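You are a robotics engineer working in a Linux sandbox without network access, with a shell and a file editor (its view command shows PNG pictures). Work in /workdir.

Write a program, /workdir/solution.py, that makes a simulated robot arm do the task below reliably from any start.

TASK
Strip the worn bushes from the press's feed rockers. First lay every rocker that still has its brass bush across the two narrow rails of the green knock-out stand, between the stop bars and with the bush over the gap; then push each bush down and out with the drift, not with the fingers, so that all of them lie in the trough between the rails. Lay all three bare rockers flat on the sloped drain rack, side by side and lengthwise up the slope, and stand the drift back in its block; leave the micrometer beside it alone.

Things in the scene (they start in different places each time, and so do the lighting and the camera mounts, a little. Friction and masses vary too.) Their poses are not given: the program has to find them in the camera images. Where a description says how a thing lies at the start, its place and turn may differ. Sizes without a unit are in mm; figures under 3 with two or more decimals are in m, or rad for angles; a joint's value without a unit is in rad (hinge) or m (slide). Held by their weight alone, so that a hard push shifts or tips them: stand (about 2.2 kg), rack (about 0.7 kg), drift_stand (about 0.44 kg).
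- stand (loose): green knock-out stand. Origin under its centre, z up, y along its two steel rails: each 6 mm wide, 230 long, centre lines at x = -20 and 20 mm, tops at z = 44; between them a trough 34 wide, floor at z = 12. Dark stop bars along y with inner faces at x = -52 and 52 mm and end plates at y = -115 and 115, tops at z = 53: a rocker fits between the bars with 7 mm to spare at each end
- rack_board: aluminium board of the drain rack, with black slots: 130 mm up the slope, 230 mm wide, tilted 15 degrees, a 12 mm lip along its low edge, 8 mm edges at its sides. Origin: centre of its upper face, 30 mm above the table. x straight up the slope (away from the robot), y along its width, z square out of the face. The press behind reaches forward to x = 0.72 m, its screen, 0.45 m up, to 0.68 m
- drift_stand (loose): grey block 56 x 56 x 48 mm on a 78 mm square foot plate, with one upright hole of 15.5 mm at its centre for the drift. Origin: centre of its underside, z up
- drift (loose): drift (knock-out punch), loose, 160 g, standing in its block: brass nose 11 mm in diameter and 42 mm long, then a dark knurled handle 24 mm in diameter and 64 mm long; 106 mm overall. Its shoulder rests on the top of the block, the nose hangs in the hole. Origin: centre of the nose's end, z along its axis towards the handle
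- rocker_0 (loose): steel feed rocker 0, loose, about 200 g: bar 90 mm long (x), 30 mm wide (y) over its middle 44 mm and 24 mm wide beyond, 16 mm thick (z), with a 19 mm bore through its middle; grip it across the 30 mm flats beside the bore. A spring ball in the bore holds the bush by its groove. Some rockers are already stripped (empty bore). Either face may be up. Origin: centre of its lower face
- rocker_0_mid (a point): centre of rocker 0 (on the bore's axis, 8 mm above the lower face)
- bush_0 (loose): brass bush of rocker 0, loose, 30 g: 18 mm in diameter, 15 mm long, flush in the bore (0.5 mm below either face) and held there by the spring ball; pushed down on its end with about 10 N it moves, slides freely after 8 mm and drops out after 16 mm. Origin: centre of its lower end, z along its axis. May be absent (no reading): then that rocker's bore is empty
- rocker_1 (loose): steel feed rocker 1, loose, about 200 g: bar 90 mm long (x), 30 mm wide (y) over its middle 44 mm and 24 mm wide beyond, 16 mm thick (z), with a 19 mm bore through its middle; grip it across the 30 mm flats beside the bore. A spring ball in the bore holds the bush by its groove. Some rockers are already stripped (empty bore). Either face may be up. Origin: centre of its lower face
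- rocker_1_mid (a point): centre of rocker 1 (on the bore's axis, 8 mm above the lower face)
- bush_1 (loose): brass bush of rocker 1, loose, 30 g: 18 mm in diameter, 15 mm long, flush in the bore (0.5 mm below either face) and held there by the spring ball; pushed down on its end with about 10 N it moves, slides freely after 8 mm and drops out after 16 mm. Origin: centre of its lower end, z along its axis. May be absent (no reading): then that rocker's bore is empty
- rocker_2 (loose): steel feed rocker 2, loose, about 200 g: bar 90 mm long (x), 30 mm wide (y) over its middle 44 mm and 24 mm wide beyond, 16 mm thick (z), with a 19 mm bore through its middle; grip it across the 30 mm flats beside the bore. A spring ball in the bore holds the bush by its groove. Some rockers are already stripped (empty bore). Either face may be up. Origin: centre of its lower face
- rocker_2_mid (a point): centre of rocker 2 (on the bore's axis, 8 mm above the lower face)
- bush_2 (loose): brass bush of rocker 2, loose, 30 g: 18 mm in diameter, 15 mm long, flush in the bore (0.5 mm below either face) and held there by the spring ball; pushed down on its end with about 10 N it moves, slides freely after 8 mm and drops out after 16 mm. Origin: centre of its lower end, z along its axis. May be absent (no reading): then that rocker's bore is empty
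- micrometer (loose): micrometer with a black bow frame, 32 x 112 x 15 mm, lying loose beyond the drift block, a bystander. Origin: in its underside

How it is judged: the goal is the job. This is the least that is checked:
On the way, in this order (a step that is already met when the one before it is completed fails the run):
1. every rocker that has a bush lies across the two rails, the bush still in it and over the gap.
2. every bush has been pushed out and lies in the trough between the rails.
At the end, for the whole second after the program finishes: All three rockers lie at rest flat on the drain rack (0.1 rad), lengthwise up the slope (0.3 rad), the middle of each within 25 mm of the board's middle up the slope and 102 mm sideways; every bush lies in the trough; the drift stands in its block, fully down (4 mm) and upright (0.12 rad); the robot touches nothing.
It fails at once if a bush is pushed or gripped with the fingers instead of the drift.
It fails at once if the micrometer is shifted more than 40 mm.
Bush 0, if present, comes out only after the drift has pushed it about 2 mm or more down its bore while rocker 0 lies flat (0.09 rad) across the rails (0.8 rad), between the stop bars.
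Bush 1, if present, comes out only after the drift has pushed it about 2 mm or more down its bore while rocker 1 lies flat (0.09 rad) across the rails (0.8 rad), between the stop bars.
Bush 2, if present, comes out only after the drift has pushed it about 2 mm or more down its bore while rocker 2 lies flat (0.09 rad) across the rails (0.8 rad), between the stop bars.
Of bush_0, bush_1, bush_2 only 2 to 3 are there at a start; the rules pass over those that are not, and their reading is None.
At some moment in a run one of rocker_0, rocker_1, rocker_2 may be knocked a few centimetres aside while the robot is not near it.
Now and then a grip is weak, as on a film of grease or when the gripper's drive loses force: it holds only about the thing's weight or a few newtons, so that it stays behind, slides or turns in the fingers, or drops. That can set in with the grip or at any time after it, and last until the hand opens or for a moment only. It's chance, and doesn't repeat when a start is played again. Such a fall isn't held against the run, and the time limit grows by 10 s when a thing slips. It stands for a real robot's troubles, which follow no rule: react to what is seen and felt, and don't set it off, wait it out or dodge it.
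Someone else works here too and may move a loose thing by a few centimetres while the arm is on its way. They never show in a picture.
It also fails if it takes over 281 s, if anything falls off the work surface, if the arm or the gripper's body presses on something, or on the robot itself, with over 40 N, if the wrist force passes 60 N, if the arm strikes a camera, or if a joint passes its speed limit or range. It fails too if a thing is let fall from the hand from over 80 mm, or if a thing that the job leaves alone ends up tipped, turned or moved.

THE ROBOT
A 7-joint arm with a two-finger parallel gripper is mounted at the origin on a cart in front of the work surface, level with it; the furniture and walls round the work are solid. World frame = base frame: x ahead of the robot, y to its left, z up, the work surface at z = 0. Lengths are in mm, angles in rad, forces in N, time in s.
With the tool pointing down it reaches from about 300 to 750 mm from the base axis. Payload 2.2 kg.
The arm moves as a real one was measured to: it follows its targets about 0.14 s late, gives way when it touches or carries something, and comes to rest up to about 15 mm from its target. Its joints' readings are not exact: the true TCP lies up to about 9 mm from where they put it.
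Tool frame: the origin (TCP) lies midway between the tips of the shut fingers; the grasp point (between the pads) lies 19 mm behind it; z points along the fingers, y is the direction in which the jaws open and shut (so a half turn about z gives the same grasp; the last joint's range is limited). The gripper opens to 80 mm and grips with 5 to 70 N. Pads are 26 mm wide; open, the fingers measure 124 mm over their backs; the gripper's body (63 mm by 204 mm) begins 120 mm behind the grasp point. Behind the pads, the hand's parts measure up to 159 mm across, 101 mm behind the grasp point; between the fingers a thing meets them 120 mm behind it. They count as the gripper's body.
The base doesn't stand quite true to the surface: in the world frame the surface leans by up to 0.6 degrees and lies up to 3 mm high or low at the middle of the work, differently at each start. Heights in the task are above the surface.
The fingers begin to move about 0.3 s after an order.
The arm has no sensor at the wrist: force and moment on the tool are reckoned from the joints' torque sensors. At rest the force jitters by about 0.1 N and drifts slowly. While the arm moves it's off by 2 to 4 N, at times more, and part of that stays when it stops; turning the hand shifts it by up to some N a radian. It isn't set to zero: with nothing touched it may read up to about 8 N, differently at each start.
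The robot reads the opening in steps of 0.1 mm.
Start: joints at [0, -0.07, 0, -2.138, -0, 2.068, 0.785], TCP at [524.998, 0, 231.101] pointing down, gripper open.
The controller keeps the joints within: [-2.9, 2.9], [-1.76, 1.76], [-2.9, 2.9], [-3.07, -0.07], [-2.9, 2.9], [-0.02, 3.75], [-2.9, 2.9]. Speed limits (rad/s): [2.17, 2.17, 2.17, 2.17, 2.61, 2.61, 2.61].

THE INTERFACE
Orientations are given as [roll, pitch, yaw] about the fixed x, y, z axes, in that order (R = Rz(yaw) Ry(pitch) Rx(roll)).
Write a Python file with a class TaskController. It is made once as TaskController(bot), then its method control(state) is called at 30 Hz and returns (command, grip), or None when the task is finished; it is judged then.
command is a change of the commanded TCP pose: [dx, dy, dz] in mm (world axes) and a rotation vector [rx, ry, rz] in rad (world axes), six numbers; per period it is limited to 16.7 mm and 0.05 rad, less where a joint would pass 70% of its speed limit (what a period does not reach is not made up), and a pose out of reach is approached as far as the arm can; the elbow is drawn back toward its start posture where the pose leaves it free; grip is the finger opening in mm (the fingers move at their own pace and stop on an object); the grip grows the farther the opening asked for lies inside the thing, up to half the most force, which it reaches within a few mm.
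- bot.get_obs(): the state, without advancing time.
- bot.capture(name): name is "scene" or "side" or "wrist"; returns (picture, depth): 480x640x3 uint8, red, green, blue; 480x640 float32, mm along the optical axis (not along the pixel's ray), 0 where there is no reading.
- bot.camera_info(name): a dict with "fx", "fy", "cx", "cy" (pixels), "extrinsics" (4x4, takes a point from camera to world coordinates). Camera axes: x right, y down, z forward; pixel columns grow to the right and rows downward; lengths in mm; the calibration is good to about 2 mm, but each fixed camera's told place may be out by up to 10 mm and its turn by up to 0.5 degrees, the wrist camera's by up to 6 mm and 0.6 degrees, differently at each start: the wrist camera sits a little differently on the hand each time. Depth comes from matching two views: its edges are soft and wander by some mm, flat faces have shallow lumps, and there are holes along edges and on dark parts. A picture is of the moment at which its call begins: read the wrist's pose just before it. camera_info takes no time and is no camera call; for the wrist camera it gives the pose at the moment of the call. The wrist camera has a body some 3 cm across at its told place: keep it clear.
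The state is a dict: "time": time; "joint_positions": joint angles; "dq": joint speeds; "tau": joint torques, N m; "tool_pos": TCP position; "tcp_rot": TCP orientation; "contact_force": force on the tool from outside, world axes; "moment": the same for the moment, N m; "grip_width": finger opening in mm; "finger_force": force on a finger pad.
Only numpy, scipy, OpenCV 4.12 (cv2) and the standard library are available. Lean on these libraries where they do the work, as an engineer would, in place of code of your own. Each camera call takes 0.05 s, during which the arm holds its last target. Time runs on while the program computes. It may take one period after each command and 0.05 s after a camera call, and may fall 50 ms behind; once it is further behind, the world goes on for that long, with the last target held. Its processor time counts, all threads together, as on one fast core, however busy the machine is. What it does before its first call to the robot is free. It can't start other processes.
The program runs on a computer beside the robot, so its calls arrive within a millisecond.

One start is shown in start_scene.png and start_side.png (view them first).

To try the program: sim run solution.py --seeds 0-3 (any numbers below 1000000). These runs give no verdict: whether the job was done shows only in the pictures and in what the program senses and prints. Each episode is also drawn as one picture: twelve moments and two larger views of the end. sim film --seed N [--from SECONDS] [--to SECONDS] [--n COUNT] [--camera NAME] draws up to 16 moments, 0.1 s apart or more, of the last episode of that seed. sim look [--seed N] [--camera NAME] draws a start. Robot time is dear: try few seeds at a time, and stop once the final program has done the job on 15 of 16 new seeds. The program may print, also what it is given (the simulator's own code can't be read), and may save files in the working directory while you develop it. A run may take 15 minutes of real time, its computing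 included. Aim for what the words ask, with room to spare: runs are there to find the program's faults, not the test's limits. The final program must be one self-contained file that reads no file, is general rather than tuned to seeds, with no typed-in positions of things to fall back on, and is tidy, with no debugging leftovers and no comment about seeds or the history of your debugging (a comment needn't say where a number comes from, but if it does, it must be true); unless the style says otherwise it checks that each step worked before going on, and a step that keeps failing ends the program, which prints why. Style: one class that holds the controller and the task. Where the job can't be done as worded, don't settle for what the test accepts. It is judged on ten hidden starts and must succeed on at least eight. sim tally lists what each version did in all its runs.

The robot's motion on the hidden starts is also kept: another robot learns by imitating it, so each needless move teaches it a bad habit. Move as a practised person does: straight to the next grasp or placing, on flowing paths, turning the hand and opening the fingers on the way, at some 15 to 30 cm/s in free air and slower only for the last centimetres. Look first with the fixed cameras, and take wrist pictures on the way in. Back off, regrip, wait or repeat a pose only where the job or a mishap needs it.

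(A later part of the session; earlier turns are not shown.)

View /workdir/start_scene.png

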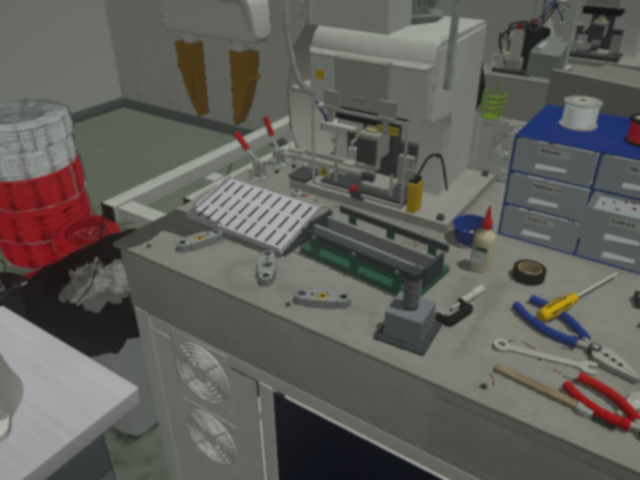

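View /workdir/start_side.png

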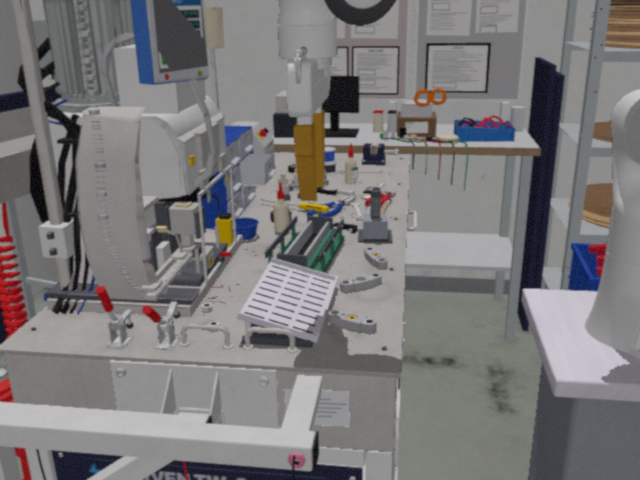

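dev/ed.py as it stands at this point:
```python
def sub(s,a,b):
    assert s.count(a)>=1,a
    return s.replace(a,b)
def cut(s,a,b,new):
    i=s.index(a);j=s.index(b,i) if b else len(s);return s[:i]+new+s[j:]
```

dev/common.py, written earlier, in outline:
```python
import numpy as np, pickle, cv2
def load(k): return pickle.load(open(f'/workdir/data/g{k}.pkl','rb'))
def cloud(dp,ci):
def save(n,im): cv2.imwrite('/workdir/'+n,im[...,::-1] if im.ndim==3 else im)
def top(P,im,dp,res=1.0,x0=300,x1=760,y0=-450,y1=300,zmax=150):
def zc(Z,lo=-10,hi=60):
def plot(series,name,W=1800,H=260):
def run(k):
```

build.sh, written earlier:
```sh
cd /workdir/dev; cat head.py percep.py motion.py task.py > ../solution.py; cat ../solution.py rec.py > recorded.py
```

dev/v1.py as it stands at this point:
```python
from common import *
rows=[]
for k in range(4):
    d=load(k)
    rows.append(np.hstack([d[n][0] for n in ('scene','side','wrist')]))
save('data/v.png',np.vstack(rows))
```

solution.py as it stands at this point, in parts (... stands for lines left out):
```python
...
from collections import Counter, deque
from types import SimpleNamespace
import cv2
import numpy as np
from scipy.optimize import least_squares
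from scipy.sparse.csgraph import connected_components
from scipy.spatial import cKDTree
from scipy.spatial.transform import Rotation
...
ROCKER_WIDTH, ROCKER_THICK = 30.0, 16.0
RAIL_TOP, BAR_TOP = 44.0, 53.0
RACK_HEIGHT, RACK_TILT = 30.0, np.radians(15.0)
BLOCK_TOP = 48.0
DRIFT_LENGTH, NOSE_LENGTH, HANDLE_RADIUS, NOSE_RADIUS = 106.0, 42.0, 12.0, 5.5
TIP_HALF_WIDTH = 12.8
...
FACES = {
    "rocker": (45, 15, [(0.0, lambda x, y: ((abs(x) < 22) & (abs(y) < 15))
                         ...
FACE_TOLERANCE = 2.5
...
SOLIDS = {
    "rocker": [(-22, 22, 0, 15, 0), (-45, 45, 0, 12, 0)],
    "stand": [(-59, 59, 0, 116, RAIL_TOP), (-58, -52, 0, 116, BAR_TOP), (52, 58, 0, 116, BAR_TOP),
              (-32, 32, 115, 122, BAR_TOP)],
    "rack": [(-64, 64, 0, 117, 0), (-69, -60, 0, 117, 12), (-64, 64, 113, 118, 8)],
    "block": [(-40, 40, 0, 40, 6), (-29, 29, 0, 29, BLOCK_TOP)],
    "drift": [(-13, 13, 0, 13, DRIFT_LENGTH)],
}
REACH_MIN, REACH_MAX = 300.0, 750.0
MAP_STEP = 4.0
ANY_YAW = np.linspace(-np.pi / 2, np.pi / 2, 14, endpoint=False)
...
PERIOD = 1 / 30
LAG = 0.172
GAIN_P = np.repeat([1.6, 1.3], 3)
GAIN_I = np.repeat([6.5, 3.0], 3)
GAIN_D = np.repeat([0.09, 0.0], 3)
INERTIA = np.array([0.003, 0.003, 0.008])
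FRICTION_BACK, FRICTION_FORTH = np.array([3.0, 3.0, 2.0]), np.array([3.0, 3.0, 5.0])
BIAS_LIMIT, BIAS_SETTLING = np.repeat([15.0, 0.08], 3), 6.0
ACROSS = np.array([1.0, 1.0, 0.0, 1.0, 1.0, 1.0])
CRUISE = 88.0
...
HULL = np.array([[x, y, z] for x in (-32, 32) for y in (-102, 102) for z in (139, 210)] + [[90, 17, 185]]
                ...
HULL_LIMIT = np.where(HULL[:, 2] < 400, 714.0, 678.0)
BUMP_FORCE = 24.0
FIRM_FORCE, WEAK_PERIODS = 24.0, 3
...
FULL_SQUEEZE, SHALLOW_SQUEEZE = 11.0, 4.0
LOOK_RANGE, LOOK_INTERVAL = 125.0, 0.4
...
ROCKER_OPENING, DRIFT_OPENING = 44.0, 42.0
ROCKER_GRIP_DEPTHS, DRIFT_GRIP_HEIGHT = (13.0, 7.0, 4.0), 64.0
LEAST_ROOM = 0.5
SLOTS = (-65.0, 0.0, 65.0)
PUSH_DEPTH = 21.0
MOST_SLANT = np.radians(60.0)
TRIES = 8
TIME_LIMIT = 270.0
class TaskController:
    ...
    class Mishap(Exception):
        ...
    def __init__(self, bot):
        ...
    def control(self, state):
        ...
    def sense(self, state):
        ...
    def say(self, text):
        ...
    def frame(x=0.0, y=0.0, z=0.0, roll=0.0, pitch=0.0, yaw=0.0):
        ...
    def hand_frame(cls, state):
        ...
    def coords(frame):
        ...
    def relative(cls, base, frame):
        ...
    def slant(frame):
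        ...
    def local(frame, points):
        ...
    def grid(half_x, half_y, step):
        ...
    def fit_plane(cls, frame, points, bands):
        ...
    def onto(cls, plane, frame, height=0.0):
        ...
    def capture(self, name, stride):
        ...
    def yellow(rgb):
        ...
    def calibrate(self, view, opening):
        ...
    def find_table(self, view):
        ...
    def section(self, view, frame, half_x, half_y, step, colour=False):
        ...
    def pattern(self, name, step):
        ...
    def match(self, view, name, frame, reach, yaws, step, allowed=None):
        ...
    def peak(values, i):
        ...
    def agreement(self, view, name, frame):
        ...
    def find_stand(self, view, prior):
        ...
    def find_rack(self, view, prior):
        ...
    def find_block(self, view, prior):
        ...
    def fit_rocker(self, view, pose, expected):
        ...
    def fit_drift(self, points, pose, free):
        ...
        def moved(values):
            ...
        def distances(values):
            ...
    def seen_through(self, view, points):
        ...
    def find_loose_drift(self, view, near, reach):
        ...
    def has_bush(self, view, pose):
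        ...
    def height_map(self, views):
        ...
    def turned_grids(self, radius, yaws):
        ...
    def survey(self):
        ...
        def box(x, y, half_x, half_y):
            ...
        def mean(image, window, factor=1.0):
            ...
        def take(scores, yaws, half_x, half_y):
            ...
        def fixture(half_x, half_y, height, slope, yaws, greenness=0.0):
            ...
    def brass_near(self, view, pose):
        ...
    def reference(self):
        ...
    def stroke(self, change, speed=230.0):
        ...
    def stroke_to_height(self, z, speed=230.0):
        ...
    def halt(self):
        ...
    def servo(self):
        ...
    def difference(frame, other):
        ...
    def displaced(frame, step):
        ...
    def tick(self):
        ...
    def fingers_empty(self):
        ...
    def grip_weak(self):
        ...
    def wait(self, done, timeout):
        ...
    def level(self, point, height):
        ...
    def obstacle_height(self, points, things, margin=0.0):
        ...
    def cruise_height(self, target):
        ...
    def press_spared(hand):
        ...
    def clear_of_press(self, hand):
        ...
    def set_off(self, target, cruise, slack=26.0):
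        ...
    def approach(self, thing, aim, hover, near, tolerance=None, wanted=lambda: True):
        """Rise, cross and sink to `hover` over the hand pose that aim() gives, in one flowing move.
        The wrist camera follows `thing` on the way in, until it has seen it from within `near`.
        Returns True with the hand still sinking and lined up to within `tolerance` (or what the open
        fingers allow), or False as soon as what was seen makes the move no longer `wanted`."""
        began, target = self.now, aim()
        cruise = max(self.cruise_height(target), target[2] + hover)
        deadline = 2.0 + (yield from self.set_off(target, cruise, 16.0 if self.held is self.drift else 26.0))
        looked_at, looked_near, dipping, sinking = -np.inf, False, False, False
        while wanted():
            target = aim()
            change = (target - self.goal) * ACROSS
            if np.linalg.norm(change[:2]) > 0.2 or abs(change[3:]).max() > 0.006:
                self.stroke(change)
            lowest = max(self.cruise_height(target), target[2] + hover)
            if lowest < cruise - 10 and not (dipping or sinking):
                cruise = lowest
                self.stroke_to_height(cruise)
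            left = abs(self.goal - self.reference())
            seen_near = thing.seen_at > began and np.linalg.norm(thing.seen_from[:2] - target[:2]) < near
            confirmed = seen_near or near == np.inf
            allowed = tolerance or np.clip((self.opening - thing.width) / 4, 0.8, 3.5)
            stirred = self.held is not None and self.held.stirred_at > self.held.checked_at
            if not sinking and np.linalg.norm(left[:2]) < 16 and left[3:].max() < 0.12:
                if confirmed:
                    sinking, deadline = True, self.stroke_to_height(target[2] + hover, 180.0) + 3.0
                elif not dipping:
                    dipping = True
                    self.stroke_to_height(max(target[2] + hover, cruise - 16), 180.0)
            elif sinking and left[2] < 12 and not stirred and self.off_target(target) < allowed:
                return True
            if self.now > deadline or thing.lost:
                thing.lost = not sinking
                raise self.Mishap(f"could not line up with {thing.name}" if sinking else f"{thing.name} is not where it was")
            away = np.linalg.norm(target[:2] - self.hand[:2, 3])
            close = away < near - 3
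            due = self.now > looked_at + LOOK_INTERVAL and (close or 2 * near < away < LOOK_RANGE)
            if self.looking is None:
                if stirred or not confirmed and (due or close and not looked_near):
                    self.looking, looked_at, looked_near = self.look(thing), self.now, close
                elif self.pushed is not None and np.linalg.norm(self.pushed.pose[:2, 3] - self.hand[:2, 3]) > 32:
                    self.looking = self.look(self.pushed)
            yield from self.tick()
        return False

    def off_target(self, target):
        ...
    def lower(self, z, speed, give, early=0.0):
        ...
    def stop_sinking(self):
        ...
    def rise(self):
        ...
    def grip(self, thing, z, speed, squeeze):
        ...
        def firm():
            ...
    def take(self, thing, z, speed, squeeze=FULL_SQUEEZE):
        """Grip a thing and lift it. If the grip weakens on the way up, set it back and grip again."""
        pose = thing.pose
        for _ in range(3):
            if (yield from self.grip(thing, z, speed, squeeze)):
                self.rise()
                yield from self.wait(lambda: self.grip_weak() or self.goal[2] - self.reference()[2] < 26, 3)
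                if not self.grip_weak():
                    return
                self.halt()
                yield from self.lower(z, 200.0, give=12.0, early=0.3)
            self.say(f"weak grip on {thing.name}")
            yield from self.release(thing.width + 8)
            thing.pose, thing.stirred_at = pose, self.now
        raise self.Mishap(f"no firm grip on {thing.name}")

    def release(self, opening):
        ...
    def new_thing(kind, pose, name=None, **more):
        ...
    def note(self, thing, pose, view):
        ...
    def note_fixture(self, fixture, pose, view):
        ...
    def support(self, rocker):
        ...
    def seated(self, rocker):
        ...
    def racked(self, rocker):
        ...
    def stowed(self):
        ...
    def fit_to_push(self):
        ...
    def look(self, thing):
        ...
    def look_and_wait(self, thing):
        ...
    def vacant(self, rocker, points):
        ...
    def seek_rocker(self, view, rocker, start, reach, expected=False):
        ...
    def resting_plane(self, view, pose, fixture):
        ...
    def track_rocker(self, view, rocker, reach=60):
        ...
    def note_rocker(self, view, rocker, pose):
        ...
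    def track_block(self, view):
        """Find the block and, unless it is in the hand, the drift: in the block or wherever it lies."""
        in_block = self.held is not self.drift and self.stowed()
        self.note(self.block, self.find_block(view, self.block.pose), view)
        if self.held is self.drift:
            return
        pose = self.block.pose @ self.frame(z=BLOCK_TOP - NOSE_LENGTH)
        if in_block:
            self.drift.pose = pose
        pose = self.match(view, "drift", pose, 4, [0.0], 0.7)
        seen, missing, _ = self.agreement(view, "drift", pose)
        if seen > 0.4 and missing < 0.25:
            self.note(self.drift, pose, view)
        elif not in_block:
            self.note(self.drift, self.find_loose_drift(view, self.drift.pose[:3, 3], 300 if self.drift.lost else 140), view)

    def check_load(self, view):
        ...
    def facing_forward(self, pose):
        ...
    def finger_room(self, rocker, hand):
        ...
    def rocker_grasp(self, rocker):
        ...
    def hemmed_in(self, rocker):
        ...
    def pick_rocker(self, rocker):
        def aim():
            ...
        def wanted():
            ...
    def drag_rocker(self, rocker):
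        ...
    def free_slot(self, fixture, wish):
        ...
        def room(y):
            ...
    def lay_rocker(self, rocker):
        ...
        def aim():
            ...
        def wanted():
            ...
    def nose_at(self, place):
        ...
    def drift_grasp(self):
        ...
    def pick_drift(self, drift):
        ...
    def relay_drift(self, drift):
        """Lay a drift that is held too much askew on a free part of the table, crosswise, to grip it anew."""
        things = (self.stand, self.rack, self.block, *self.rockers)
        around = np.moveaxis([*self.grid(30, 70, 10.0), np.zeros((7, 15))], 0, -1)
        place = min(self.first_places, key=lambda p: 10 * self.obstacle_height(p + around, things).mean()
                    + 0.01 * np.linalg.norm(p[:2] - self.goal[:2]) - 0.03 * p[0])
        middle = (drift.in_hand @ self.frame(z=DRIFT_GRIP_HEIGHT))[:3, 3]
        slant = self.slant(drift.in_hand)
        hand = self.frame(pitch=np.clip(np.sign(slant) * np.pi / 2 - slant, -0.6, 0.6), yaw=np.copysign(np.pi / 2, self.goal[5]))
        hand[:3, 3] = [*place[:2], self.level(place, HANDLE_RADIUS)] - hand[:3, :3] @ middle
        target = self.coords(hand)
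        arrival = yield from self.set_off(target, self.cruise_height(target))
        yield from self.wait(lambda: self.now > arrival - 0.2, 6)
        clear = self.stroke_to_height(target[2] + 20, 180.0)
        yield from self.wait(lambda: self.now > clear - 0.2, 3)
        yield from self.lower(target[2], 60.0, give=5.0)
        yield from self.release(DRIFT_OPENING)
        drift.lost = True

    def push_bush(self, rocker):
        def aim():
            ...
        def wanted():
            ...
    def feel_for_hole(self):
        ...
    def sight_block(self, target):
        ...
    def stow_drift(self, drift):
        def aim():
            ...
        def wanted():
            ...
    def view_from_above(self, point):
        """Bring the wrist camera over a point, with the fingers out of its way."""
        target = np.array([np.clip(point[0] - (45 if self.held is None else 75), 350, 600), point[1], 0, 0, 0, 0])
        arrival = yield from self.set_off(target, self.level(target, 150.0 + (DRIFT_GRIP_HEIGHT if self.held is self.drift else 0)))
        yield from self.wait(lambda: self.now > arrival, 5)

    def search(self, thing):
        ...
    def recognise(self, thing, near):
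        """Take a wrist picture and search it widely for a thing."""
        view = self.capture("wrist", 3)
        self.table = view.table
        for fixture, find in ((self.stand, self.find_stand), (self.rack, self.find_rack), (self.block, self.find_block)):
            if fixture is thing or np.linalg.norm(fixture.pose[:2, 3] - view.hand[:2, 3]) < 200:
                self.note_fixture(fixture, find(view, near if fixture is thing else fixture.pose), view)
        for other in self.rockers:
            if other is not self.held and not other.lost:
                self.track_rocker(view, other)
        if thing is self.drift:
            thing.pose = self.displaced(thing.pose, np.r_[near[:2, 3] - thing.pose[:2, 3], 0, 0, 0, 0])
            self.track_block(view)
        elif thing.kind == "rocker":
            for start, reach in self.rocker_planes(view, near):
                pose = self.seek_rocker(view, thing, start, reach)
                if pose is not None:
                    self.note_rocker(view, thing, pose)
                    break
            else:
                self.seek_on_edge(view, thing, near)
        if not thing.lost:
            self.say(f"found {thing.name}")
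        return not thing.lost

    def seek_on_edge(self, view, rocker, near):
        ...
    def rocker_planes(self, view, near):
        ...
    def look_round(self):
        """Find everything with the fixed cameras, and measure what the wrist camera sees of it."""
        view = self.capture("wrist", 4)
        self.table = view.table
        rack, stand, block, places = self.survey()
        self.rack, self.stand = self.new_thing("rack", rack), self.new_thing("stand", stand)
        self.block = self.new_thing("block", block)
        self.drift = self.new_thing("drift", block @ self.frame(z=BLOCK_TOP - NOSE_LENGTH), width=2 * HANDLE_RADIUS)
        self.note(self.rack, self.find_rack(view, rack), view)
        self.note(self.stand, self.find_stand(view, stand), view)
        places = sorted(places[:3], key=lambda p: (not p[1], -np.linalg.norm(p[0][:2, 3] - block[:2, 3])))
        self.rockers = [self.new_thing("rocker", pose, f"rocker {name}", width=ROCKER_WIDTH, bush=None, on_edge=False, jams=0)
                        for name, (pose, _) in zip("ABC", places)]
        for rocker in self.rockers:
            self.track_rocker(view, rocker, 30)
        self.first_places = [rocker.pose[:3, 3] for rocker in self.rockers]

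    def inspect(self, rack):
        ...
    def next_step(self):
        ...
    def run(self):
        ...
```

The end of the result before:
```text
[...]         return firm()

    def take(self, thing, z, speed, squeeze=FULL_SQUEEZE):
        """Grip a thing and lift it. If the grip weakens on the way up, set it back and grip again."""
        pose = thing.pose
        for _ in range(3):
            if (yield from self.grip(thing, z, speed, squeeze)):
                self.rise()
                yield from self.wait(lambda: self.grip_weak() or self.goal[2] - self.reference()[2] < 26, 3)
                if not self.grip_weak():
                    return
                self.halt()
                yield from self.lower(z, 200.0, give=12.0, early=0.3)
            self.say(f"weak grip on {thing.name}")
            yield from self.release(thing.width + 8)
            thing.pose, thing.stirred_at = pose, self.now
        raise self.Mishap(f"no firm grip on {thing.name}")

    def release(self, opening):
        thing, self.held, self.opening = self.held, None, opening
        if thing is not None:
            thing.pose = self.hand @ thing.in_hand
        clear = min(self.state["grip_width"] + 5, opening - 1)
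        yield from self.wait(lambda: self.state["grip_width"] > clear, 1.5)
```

```bash
cd /workdir/dev; cat > e15.py <<'EOF'
from ed import *
m=open('motion.py').read()
m=sub(m,"""                raise self.Mishap(f"could not line up with {thing.name}" if sinking else f"{thing.name} is not where it was")
""","""                raise self.Mishap(f"{thing.name} is " + ("not where it was" if thing.lost else "hard to line up with"))
""")
m=sub(m,"                if not self.grip_weak():\n                    return\n","                if not self.grip_weak() or self.reference()[2] > z + 38:\n                    return\n")
m=sub(m,"If the grip weakens on the way up, set it back","If the grip weakens as it lifts off, set it back")
m=sub(m,"until it has seen it from within `near`.\n        Returns True with the hand still sinking and lined up to within `tolerance` (or what the open\n        fingers allow), or False as soon as what was seen makes the move no longer `wanted`.",
"until it has seen it from within `near`\n        (infinite for a thing just measured). Returns True with the hand still sinking and lined up\n        to within `tolerance`, or what the open fingers allow; returns False as soon as what was\n        seen makes the move no longer `wanted`.")
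open('motion.py','w').write(m)
t=open('task.py').read()
t=sub(t,"""            self.note(self.drift, self.find_loose_drift(view, self.drift.pose[:3, 3], 300 if self.drift.lost else 140), view)
""","""            reach = 300 if self.drift.lost else 140
            self.note(self.drift, self.find_loose_drift(view, self.drift.pose[:3, 3], reach), view)
""")
t=sub(t,"""        hand = self.frame(pitch=np.clip(np.sign(slant) * np.pi / 2 - slant, -0.6, 0.6), yaw=np.copysign(np.pi / 2, self.goal[5]))
""","""        pitch = np.clip(np.sign(slant) * np.pi / 2 - slant, -0.6, 0.6)
        hand = self.frame(pitch=pitch, yaw=np.copysign(np.pi / 2, self.goal[5]))
""")
t=sub(t,"""        arrival = yield from self.set_off(target, self.level(target, 150.0 + (DRIFT_GRIP_HEIGHT if self.held is self.drift else 0)))
""","""        height = 150.0 + (DRIFT_GRIP_HEIGHT if self.held is self.drift else 0)
        arrival = yield from self.set_off(target, self.level(target, height))
""")
t=sub(t,"""        for fixture, find in ((self.stand, self.find_stand), (self.rack, self.find_rack), (self.block, self.find_block)):
""","""        finders = (self.find_stand, self.find_rack, self.find_block)
        for fixture, find in zip((self.stand, self.rack, self.block), finders):
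""")
t=sub(t,"""width=ROCKER_WIDTH, bush=None, on_edge=False, jams=0)""","""width=ROCKER_WIDTH,
                                       bush=None, on_edge=False, jams=0)""")
open('task.py','w').write(t)
EOF
python3 e15.py; sh build.sh; awk 'length>120{print FILENAME":"FNR}' ../solution.py; python3 - <<'EOF'
from common import *
L=run(12)[0];L=[l for l in L if 10<l['time']<41]
t=np.array([l['time'] for l in L]);P=np.array([l['pose'][:3] for l in L]);v=np.linalg.norm(np.gradient(P,t,axis=0),axis=1)
plot([('speed',t,v),('z',t,P[:,2]),('w',t,[l['grip_width'] for l in L])],'data/v.png')
EOF
cat task.py
```

View /workdir/data/v.png

```text
    # ------------------------------------------------------------------ keeping track

    @staticmethod
    def new_thing(kind, pose, name=None, **more):
        return SimpleNamespace(kind=kind, name=name or f"the {kind}", pose=pose, lost=False, blocked=0,
                               seen_at=-1.0, seen_from=np.zeros(3), in_hand=np.eye(4), as_gripped=np.eye(4),
                               gripped_at=0.0, stirred_at=-1.0, checked_at=-1.0, **more)

    def note(self, thing, pose, view):
        if pose is not None:
            thing.pose, thing.lost = pose, False
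            thing.seen_at, thing.seen_from = view.time, view.hand[:3, 3]

    def note_fixture(self, fixture, pose, view):
        """Note the pose of the stand, the rack or the block; rockers not just seen on it go along."""
        for rocker in self.rockers:
            if pose is not None and self.support(rocker) is fixture and rocker.seen_at < view.time - 1.0:
                rocker.pose = pose @ np.linalg.inv(fixture.pose) @ rocker.pose
        self.note(fixture, pose, view)

    def support(self, rocker):
        """The stand or the rack, if a rocker lies over it."""
        for fixture, half_x in ((self.stand, 57), (self.rack, 65)):
            x, y, _ = self.local(fixture.pose, rocker.pose[:3, 3])
            if abs(x) < half_x and abs(y) < 120 and rocker is not self.held:
                return fixture
        return None

    def seated(self, rocker):
        """Whether a rocker lies flat across the rails with its bore over the gap."""
        x, y, z, roll, pitch, yaw = self.relative(self.stand.pose, rocker.pose)
        return (not rocker.lost and rocker.jams < 2 and abs(x) < 8.7 and abs(y) < 104
                and abs(z - RAIL_TOP - ROCKER_THICK) < 3 and np.hypot(roll, pitch) < 0.06 and abs(np.sin(yaw)) < 0.5)

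    def racked(self, rocker):
        x, y, z, roll, pitch, yaw = self.relative(self.rack.pose, rocker.pose)
        return (not rocker.lost and -28 < x < 18 and abs(y) < 97 and abs(z - ROCKER_THICK) < 3
                and np.hypot(roll, pitch) < 0.06 and abs(np.sin(yaw)) < 0.2)

    def stowed(self):
        offset = self.local(self.block.pose, self.drift.pose[:3, 3]) - [0, 0, BLOCK_TOP - NOSE_LENGTH]
        return not self.drift.lost and abs(offset).max() < 5 and self.drift.pose[2, 2] > np.cos(0.1)

    def fit_to_push(self):
        """Whether the drift is held firmly, along the fingers and as it was gripped."""
        drift = self.drift
        slid = np.linalg.norm(drift.in_hand[:3, 3] - drift.as_gripped[:3, 3])
        return slid < 6 and abs(self.slant(drift.in_hand)) < 0.1 and not self.grip_weak()

    def look(self, thing):
        """Take a wrist picture and bring a thing, what it lies on and its neighbours up to date."""
        view = self.capture("wrist", 3 if thing is self.drift else 4)
        self.table = view.table
        if self.held is not None:
            self.check_load(view)
        yield
        if thing is self.drift or thing is self.block:
            self.track_block(view)
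            return
        fixture = thing if thing is self.stand or thing is self.rack else self.support(thing)
        if fixture is None:
            self.track_rocker(view, thing)
            return
        riders = [r for r in self.rockers if not r.lost and self.support(r) is fixture]
        find = self.find_stand if fixture is self.stand else self.find_rack
        self.note_fixture(fixture, find(view, fixture.pose), view)
        for rocker in sorted(riders, key=lambda r: r is not thing):
            yield
            self.track_rocker(view, rocker)
        if self.pushed is not None and np.linalg.norm(self.pushed.pose[:2, 3] - view.hand[:2, 3]) > 30:
            self.pushed = None

    def look_and_wait(self, thing):
        yield from self.wait(lambda: self.looking is None, 1.0)
        self.looking, began = self.look(thing), self.now
        yield from self.wait(lambda: self.looking is None, 2.0)
        return thing.seen_at >= began

    def vacant(self, rocker, points):
        """Where no other rocker is known to be."""
        free = np.ones(points.shape[:-1], bool)
        for other in self.rockers:
            if other is not rocker and other is not self.held and not other.lost:
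                free &= np.linalg.norm(points - other.pose[:3, 3], axis=-1) > 20
        return free

    def seek_rocker(self, view, rocker, start, reach, expected=False):
        """The pose of a rocker whose upper face lies near a plane, within reach of that frame's origin."""
        pose = self.match(view, "rocker", start, reach, ANY_YAW, 2.0, lambda p: self.vacant(rocker, p))
        pose = self.fit_rocker(view, pose, expected)
        return pose if pose is not None and self.vacant(rocker, pose[:3, 3]) else None

    def resting_plane(self, view, pose, fixture):
        """A rocker's pose if it lay flat on the stand, the rack or (None) the table."""
        plane = self.rack.pose if fixture is self.rack else view.table
        return self.onto(plane, pose, ROCKER_THICK + (RAIL_TOP if fixture is self.stand else 0.0))

    def track_rocker(self, view, rocker, reach=60):
        """Find a rocker at or near its last pose; it is lost if its place is seen to be empty."""
        seen, missing, _ = self.agreement(view, "rocker", rocker.pose)
        far = np.linalg.norm(rocker.pose[:3, 3] - view.camera[:3, 3]) > 420
        if (far or seen < 0.25 and missing < 0.5) and rocker.seen_at >= 0:
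            return
        fixture = self.support(rocker)
        pose = self.fit_rocker(view, rocker.pose, expected=rocker.seen_at >= 0)
        if pose is None or not self.vacant(rocker, pose[:3, 3]):
            start = self.resting_plane(view, rocker.pose, fixture)
            pose = self.seek_rocker(view, rocker, start, reach, expected=fixture is not None)
        if pose is not None:
            self.note_rocker(view, rocker, pose)
        elif missing > 0.6 and fixture is not None:
            height = self.section(view, rocker.pose, 40, 10, 2.0)
            rocker.lost = (height < -5).mean() > 0.3

    def note_rocker(self, view, rocker, pose):
        for plane in (view.table, self.rack.pose):
            if plane[:3, 2] @ pose[:3, 2] > np.cos(0.055):
                pose = self.onto(plane, pose, self.local(plane, pose[:3, 3])[2])
        self.note(rocker, pose, view)
        rocker.on_edge = False
        bush = self.has_bush(view, pose)
        if bush is not None:
            rocker.bush = bush

    def track_block(self, view):
        """Find the block and, unless it is in the hand, the drift: in the block or wherever it lies."""
        in_block = self.held is not self.drift and self.stowed()
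        self.note(self.block, self.find_block(view, self.block.pose), view)
        if self.held is self.drift:
            return
        pose = self.block.pose @ self.frame(z=BLOCK_TOP - NOSE_LENGTH)
        if in_block:
            self.drift.pose = pose
        pose = self.match(view, "drift", pose, 4, [0.0], 0.7)
        seen, missing, _ = self.agreement(view, "drift", pose)
        if seen > 0.4 and missing < 0.25:
            self.note(self.drift, pose, view)
        elif not in_block:
            reach = 300 if self.drift.lost else 140
            self.note(self.drift, self.find_loose_drift(view, self.drift.pose[:3, 3], reach), view)

    def check_load(self, view):
        """Measure how the held thing sits in the fingers."""
        thing = self.held
        thing.checked_at = view.time
        if thing is self.drift:
            points = view.points[abs(self.local(view.hand, view.points)[:, 1]) < 4.5]
            below = self.obstacle_height(points, (self.stand, self.rack, self.block, *self.rockers))
            points = points[self.local(view.table, points)[:, 2] > below + 6]
            points = self.local(view.hand, points)
            for slide, pitch in ((0, 0), (20, 0), (-20, 0), (0, 0.4), (0, -0.4), (0, 0.9), (0, -0.9)):
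                pose = self.frame(pitch=pitch) @ thing.in_hand @ self.frame(z=slide)
                x, _, z = self.local(pose, points).T
                on_drift = (abs(x) < 35) & (z > 4) & (z < DRIFT_LENGTH + 30) & (abs(z - NOSE_LENGTH + 8) > 14)
                if on_drift.sum() > 30:
                    pose, distances = self.fit_drift(points[on_drift], pose, [0, 2, 4])
                    if (distances < 1.5).mean() > 0.75:
                        thing.in_hand = pose
                        break
        else:
            pose = view.hand @ thing.in_hand
            for pitch in (0.0, 0.3, -0.3, 0.6, -0.6):
                fitted = self.fit_rocker(view, pose @ self.frame(pitch=pitch), expected=True)
                if fitted is not None:
                    x, _, z, _, pitch, _ = self.relative(view.hand, fitted)
                    thing.in_hand = self.frame(x, 0, z, pitch=pitch if abs(pitch) > 0.03 else 0.0)
                    break

    # ------------------------------------------------------------------ rockers

    def facing_forward(self, pose):
        """Of a rocker's two equal frames, the one that needs the least turn of the hand."""
        keep = pose[:2, 0] @ (np.array([1.0, 0.0]) + 0.3 * self.frame(*self.goal)[:2, 0]) > 0
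        return pose if keep else pose @ self.frame(yaw=np.pi)

    def finger_room(self, rocker, hand):
        """The room to spare for the left and the right finger beside a rocker's flats.
        Other rockers count for less, because the tapered fingers part them."""
        x, y = self.grid(TIP_HALF_WIDTH, 60, 1.5)
        points = hand[:3, 3] + x[..., None] * hand[:3, 0] + y[..., None] * hand[:3, 1]
        tips = self.local(self.table, points)[..., 2]
        room = np.full(y.shape, np.inf)
        for things, share in (((self.stand, self.rack, self.block, self.drift), 1.0),
                              ([r for r in self.rockers if r is not rocker], 0.45)):
            above = self.obstacle_height(points, things) - tips
            thickness = np.minimum(2.5 + 0.45 * above, 12 + 0.22 * above) * share
            room = np.minimum(room, np.where((above > 1.5) & (abs(y) > 13), abs(y) - thickness, np.inf))
        return np.array([room[y > 0].min(), room[y < 0].min()]) - ROCKER_WIDTH / 2

    def rocker_grasp(self, rocker):
        """The hand frame for a rocker and the room on either side of it. A shallow grip is
        taken where it passes over a low edge that leaves no room for the full one."""
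        hands = [self.facing_forward(rocker.pose) @ self.frame(z=-depth) for depth in ROCKER_GRIP_DEPTHS]
        room = self.finger_room(rocker, hands[0])
        if room.min() < LEAST_ROOM:
            for hand in hands[1:]:
                if self.finger_room(rocker, hand).min() > 5.5:
                    return hand, np.full(2, 5.5)
        return hands[0], room

    def hemmed_in(self, rocker):
        if rocker.seen_at < 0:
            return False
        return rocker.blocked > 1 or rocker.on_edge or self.rocker_grasp(rocker)[1].min() < LEAST_ROOM

    def pick_rocker(self, rocker):
        def aim():
            hand, room = self.rocker_grasp(rocker)
            left, right = np.clip(0.6 * room, 1.2, (ROCKER_OPENING - ROCKER_WIDTH) / 2)
            self.opening = ROCKER_WIDTH + left + right
            return self.clear_of_press(hand @ self.frame(y=(left - right) / 2))

        def wanted():
            in_place = self.seated(rocker) if rocker.bush else rocker.bush is False and self.racked(rocker)
            stray = any(r.lost for r in self.rockers if r is not rocker)
            return not (in_place or stray or self.hemmed_in(rocker))

        hover = ROCKER_GRIP_DEPTHS[0] + 12 + 45 * abs(rocker.pose[2, 0])
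        if (yield from self.approach(rocker, aim, hover, near=22.0, wanted=wanted)):
            rocker.pose, rocker.jams = self.facing_forward(rocker.pose), 0
            target = aim()
            shallow = -self.local(rocker.pose, target[:3])[2] < ROCKER_GRIP_DEPTHS[0] - 3
            yield from self.take(rocker, target[2], 90.0, SHALLOW_SQUEEZE if shallow else FULL_SQUEEZE)

    def drag_rocker(self, rocker):
        """Draw a rocker away from what hems it in, or tip one that lies on edge, with the shut
        fingertips pressed on its steel. They press beside the bore unless it is known to be empty."""
        pose = self.facing_forward(rocker.pose)
        left, right = self.finger_room(rocker, pose @ self.frame(z=-ROCKER_GRIP_DEPTHS[0]))
        side = 1.0 if left > right else -1.0
        in_middle = self.support(rocker) is self.stand and rocker.bush is False
        ends = [pose @ self.frame(x, side * 35) for x in (0.0,) * in_middle or (-31.0, 31.0)]
        things = (self.stand, self.rack, self.block, self.drift, *(r for r in self.rockers if r is not rocker))
        ahead = min(ends, key=lambda end: self.obstacle_height(end[None, :3, 3], things)[0] + 0.01 * end[0, 3])
        press = ahead @ self.frame(y=-side * 35)
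        target = self.clear_of_press(press)
        self.opening = 0.0
        arrival = yield from self.set_off(target, self.cruise_height(target))
        yield from self.wait(lambda: self.now > arrival - 0.2, 5)
        clear = self.stroke_to_height(target[2] + 10, 180.0)
        yield from self.wait(lambda: self.now > clear - 0.2, 3)
        yield from self.lower(target[2] - 2.5, 50.0, give=5.0)
        done = self.stroke(np.r_[side * (22 if in_middle else 45) * pose[:3, 1], 0, 0, 0], 60.0)
        yield from self.wait(lambda: self.now > done + LAG, 3)
        rocker.blocked, rocker.lost = 0, True
        self.say(f"drew {rocker.name} clear")

    def free_slot(self, fixture, wish):
        """The place along a fixture nearest to `wish` that leaves room for the fingers."""
        ends = [self.local(fixture.pose, r.pose[:3, 3] + np.outer([-33, 33], r.pose[:3, 0]))[:, 1]
                for r in self.rockers if self.support(r) is fixture]

        def room(y):
            return min([max(e.min() - y, y - e.max()) for e in ends], default=np.inf)

        slots = [y for y in SLOTS if room(y) > 50]
        if not slots:
            places = np.arange(-80.0, 81.0, 4.0)
            return max(places, key=lambda y: min(room(y), 58) - 0.01 * abs(y - wish))
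        return min(slots, key=lambda y: abs(y - wish))

    def lay_rocker(self, rocker):
        """Lay the held rocker on the rack if it is bare, or else on the stand."""
        on_stand = rocker.bush is not False
        fixture, x, z = (self.stand, 0.0, RAIL_TOP + ROCKER_THICK) if on_stand else (self.rack, -11.0, ROCKER_THICK)
        wish = self.local(fixture.pose, self.hand[:3, 3])[1]

        def aim():
            place = fixture.pose @ self.frame(x, self.free_slot(fixture, wish), z)
            target = self.clear_of_press(place @ np.linalg.inv(rocker.in_hand))
            askew = self.relative(place, self.frame(*target) @ rocker.in_hand)
            target[:3] -= place[:3, :3] @ (askew[:3] - [0, 0, 25 * abs(np.sin(askew[4]))])
            return target

        def wanted():
            return self.next_step() == (self.lay_rocker, rocker)
< truncated lines 277-310 >
... self.coords(leaning)
        return self.clear_of_press(self.facing_forward(self.frame(*(middle - [0, 0, 8]), yaw=heading)))

    def pick_drift(self, drift):
        top = max(drift.pose[2, 3], drift.pose[2, 3] + DRIFT_LENGTH * drift.pose[2, 2]) + 12 * (1 - drift.pose[2, 2])
        self.opening = DRIFT_OPENING
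        yield from self.approach(drift, self.drift_grasp, top + 14 - self.drift_grasp()[2], near=25.0)
        yield from self.take(drift, self.drift_grasp()[2], 120.0)

    def relay_drift(self, drift):
        """Lay a drift that is held too much askew on a free part of the table, crosswise, to grip it anew."""
        things = (self.stand, self.rack, self.block, *self.rockers)
        around = np.moveaxis([*self.grid(30, 70, 10.0), np.zeros((7, 15))], 0, -1)
        place = min(self.first_places, key=lambda p: 10 * self.obstacle_height(p + around, things).mean()
                    + 0.01 * np.linalg.norm(p[:2] - self.goal[:2]) - 0.03 * p[0])
        middle = (drift.in_hand @ self.frame(z=DRIFT_GRIP_HEIGHT))[:3, 3]
        slant = self.slant(drift.in_hand)
        pitch = np.clip(np.sign(slant) * np.pi / 2 - slant, -0.6, 0.6)
        hand = self.frame(pitch=pitch, yaw=np.copysign(np.pi / 2, self.goal[5]))
        hand[:3, 3] = [*place[:2], self.level(place, HANDLE_RADIUS)] - hand[:3, :3] @ middle
        target = self.coords(hand)
        arrival = yield from self.set_off(target, self.cruise_height(target))
        yield from self.wait(lambda: self.now > arrival - 0.2, 6)
        clear = self.stroke_to_height(target[2] + 20, 180.0)
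        yield from self.wait(lambda: self.now > clear - 0.2, 3)
        yield from self.lower(target[2], 60.0, give=5.0)
        yield from self.release(DRIFT_OPENING)
        drift.lost = True

    def push_bush(self, rocker):
        def aim():
            return self.nose_at(rocker.pose)

        def wanted():
            return self.next_step() == (self.push_bush, rocker)

        if not (yield from self.approach(rocker, aim, hover=9.0, tolerance=1.8, near=22.0, wanted=wanted)):
            return
        bottom = aim()[2] - PUSH_DEPTH
        yield from self.lower(bottom, 45.0, give=12.0, early=0.25)
        through = yield from self.wait(lambda: self.hand[2, 3] < bottom + 2, 0.8)
        self.rise()
        if not through:
            rocker.jams += 1
            raise self.Mishap(f"the bush of {rocker.name} does not give")
        rocker.bush, self.pushed = False, rocker
        self.drift.stirred_at = self.now
        self.say(f"pushed the drift through {rocker.name}")

    def feel_for_hole(self):
        """Slide the nose in a widening spiral, pressing lightly, until it drops in."""
        self.say("feeling for the hole")
        centre, top = self.goal.copy(), self.hand[2, 3]
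        self.bias[2] = max(self.bias[2], 0.0)
        for turn in np.arange(0.0, 4 * np.pi, 0.9):
            radius = 2.0 + 0.3 * turn
            offset = np.array([radius * np.cos(turn), radius * np.sin(turn), top - centre[2] - 3.0, 0, 0, 0])
            done = self.stroke(centre + offset - self.goal)
            self.bias[2] = max(self.bias[2], -2.0)
            if (yield from self.wait(lambda: self.hand[2, 3] < top - 2.2, done - self.now - 0.1)):
                self.halt()
                self.stroke(np.r_[self.hand[:2, 3] - self.goal[:2], 0, 0, 0, 0])
                return
        raise self.Mishap("the drift missed the hole")

    def sight_block(self, target):
        """Measure the block from beside it, with the hand leaning as at the target, where the fingers
        will hide it. A large turn is made upright first, to keep the wrist from stretching straight."""
        if abs(target[5] - self.goal[5]) > 1.0:
            upright = np.r_[self.goal[:3], 0, 0, target[5]]
            turned = yield from self.set_off(upright, self.cruise_height(upright))
            yield from self.wait(lambda: self.now > turned - 0.7, 6)
        aside = self.frame(yaw=target[5]) @ [155 * np.sin(target[4]), -np.copysign(80, target[1]), 0, 0]
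        vantage = target + np.r_[aside, 0, 0]
        arrival = yield from self.set_off(vantage, self.cruise_height(vantage))
        yield from self.wait(lambda: self.now > arrival, 6)
        if not (yield from self.look_and_wait(self.block)):
            self.block.lost = True
            raise self.Mishap("the block is not where it was")

    def stow_drift(self, drift):
        def aim():
            return self.nose_at(self.block.pose @ self.frame(z=BLOCK_TOP))

        def wanted():
            return self.next_step() == (self.stow_drift, drift)

        near = 15.0
        if self.slant(drift.in_hand) > 0.12:
            yield from self.sight_block(aim())
            near = np.inf
        if not (yield from self.approach(self.block, aim, hover=8.0, tolerance=1.3, near=near, wanted=wanted)):
            return
        mouth = aim()[2]
        lowest_corner = TIP_HALF_WIDTH * abs(np.sin(self.slant(drift.in_hand)))
        depth = min(NOSE_LENGTH + 0.5, np.linalg.norm(drift.in_hand[:3, 3]) - lowest_corner - 3)
        yield from self.lower(mouth - depth, 60.0, give=4.5, early=0.2)
        if self.hand[2, 3] > mouth - 12:
            yield from self.feel_for_hole()
            yield from self.lower(mouth - depth, 60.0, give=6.0, early=0.2)
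            if self.hand[2, 3] > mouth - 20:
                raise self.Mishap("the drift sticks in the hole")
        yield from self.release(DRIFT_OPENING)
        self.rise()
        if not (yield from self.look_and_wait(drift)):
            drift.lost = True
            raise self.Mishap("the drift does not stand in its block")
        self.say("the drift stands in its block")

    # ------------------------------------------------------------------ searching

    def view_from_above(self, point):
        """Bring the wrist camera over a point, with the fingers out of its way."""
        target = np.array([np.clip(point[0] - (45 if self.held is None else 75), 350, 600), point[1], 0, 0, 0, 0])
        height = 150.0 + (DRIFT_GRIP_HEIGHT if self.held is self.drift else 0)
        arrival = yield from self.set_off(target, self.level(target, height))
        yield from self.wait(lambda: self.now > arrival, 5)

    def search(self, thing):
        """Look for a lost thing: from where the hand is, then from above where it was last,
        then wherever the fixed cameras suggest."""
        self.opening = max(self.opening, ROCKER_OPENING) if self.held is None else self.opening
        clear = self.rise()
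        yield from self.wait(lambda: self.now > clear - 0.2 and self.state["grip_width"] > self.opening - 20, 2)
        if self.recognise(thing, thing.pose):
            return
        yield from self.view_from_above(thing.pose[:3, 3])
        if self.recognise(thing, thing.pose):
            return
        rack, stand, block, rockers = self.survey()
        lumps = [pose for pose, _ in rockers if self.vacant(thing, pose[:3, 3])][:2]
        places = {"rack": [rack], "stand": [stand], "block": [block], "drift": lumps + [block, stand, rack],
                  "rocker": lumps + [stand, rack]}
        for pose in places[thing.kind]:
            yield from self.view_from_above(pose[:3, 3])
            if self.recognise(thing, pose):
                return
        raise self.Mishap(f"cannot find {thing.name}")

    def recognise(self, thing, near):
        """Take a wrist picture and search it widely for a thing."""
        view = self.capture("wrist", 3)
        self.table = view.table
        finders = (self.find_stand, self.find_rack, self.find_block)
        for fixture, find in zip((self.stand, self.rack, self.block), finders):
            if fixture is thing or np.linalg.norm(fixture.pose[:2, 3] - view.hand[:2, 3]) < 200:
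                self.note_fixture(fixture, find(view, near if fixture is thing else fixture.pose), view)
        for other in self.rockers:
            if other is not self.held and not other.lost:
                self.track_rocker(view, other)
        if thing is self.drift:
            thing.pose = self.displaced(thing.pose, np.r_[near[:2, 3] - thing.pose[:2, 3], 0, 0, 0, 0])
            self.track_block(view)
        elif thing.kind == "rocker":
            for start, reach in self.rocker_planes(view, near):
                pose = self.seek_rocker(view, thing, start, reach)
                if pose is not None:
                    self.note_rocker(view, thing, pose)
                    break
            else:
                self.seek_on_edge(view, thing, near)
        if not thing.lost:
            self.say(f"found {thing.name}")
        return not thing.lost

    def seek_on_edge(self, view, rocker, near):
        for fixture in (None, self.stand, self.rack):
            start = self.resting_plane(view, near, fixture) @ self.frame(z=ROCKER_WIDTH - ROCKER_THICK - 1.5)
            pose = self.match(view, "rocker on edge", start, 120, ANY_YAW, 2.0, lambda p: self.vacant(rocker, p))
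            pose = self.match(view, "rocker on edge", pose, 4, np.linspace(-0.15, 0.15, 7), 1.0)
            seen, missing, filled = self.agreement(view, "rocker on edge", pose)
            walls = self.section(view, pose, 36, 20, 2.0)
            if seen > 0.75 and missing < 0.15 and filled < 0.1 and not (walls > 4).any():
                self.note(rocker, pose, view)
                rocker.on_edge = True
                return

    def rocker_planes(self, view, near):
        """Planes in which a stray rocker's face may lie, and how far to search each: flat on a
        support, or propped up on something."""
        for fixture in (None, self.stand, self.rack):
            yield self.resting_plane(view, near, fixture), 150
        height = self.local(view.table, view.points)[:, 2]
        points = view.points[(height > 12) & (height < 100) & (self.local(view.hand, view.points)[:, 2] < -6)
                             & (np.linalg.norm(view.points[:, :2] - near[:2, 3], axis=1) < 150)]
        tree, tried = cKDTree(points), []
        for seed in points[::25]:
            patch = points[tree.query_ball_point(seed, 8.0)]
            if len(patch) < 25 or any(np.linalg.norm(seed - p) < 15 for p in tried) or len(tried) > 25:
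                continue
            _, spread, axes = np.linalg.svd(patch - patch.mean(axis=0), full_matrices=False)
            normal = axes[2] * np.sign(axes[2, 2])
            on_rack = abs(self.local(self.rack.pose, seed)[2]) < 3 and normal @ self.rack.pose[:3, 2] > 0.98
            if spread[2] / np.sqrt(len(patch)) < 0.7 and 0.6 < normal[2] < np.cos(0.05) and not on_rack:
                tried.append(seed)
                yield self.frame(*patch.mean(axis=0), -np.arcsin(normal[1]), np.arctan2(normal[0], normal[2])), 42

    # ------------------------------------------------------------------ the job

    def look_round(self):
        """Find everything with the fixed cameras, and measure what the wrist camera sees of it."""
        view = self.capture("wrist", 4)
        self.table = view.table
        rack, stand, block, places = self.survey()
        self.rack, self.stand = self.new_thing("rack", rack), self.new_thing("stand", stand)
        self.block = self.new_thing("block", block)
        self.drift = self.new_thing("drift", block @ self.frame(z=BLOCK_TOP - NOSE_LENGTH), width=2 * HANDLE_RADIUS)
        self.note(self.rack, self.find_rack(view, rack), view)
        self.note(self.stand, self.find_stand(view, stand), view)
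        places = sorted(places[:3], key=lambda p: (not p[1], -np.linalg.norm(p[0][:2, 3] - block[:2, 3])))
        self.rockers = [self.new_thing("rocker", pose, f"rocker {name}", width=ROCKER_WIDTH,
                                       bush=None, on_edge=False, jams=0)
                        for name, (pose, _) in zip("ABC", places)]
        for rocker in self.rockers:
            self.track_rocker(view, rocker, 30)
        self.first_places = [rocker.pose[:3, 3] for rocker in self.rockers]

    def inspect(self, rack):
        """Draw back from the rack and see that all rockers still lie well on it."""
        began, self.inspected = self.now, False
        yield from self.view_from_above(rack.pose[:3, 3])
        yield from self.look_and_wait(rack)
        for rocker in self.rockers:
            rocker.lost = rocker.seen_at < began
        self.inspected = all(self.racked(rocker) for rocker in self.rockers)

    def next_step(self):
        """What to do now, and to which thing, given how things stand; None when the job is done."""
        unseated = [r for r in self.rockers if r.bush is None or r.bush and not self.seated(r)]
        bushed = [r for r in reversed(self.rockers) if r.bush]
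        unracked = [r for r in self.rockers if not self.racked(r)]
        lost = [t for t in (self.stand, self.rack, self.block) if t.lost]
        if self.held is None:
            lost += [t for t in (self.drift, *self.rockers) if t.lost]
        elif self.held is self.drift:
            lost += [r for r in bushed if r.lost and self.fit_to_push()]
        else:
            bound_for = self.rack if self.held.bush is False else self.stand
            lost += [r for r in self.rockers if r.lost and self.support(r) is bound_for]
        if lost:
            return self.search, lost[0]
        if self.held is self.drift:
            if bushed and not unseated and self.fit_to_push():
                return self.push_bush, bushed[0]
            can_stand = -0.7 < self.slant(self.drift.in_hand) < MOST_SLANT + 0.15
            return self.stow_drift if can_stand else self.relay_drift, self.drift
        if self.held is not None:
            return self.lay_rocker, self.held
        if bushed and not unseated or not self.stowed():
            return self.pick_drift, self.drift
        if unseated or unracked:
            nearest = sorted(unracked, key=lambda r: np.linalg.norm(r.pose[:2, 3] - self.goal[:2]))
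            free = [r for r in unseated or nearest if not self.hemmed_in(r)]
            return (self.pick_rocker, free[0]) if free else (self.drag_rocker, (unseated or nearest)[0])
        return None if self.inspected else (self.inspect, self.rack)

    def run(self):
        self.look_round()
        yield
        tries = Counter()
        while (step := self.next_step()) is not None:
            action, thing = step
            tries[action.__name__, thing.name] += 1
            if tries[action.__name__, thing.name] > TRIES or self.now > TIME_LIMIT:
                reason = "out of time" if self.now > TIME_LIMIT else "it keeps failing"
                self.say(f"giving up at {action.__name__.replace('_', ' ')} ({thing.name}): {reason}")
                return
            try:
                yield from action(thing)
            except self.Mishap as mishap:
                self.say(str(mishap))
                self.halt()
        self.say("done: all bushes are out, the rockers lie on the rack and the drift stands in its block")
```

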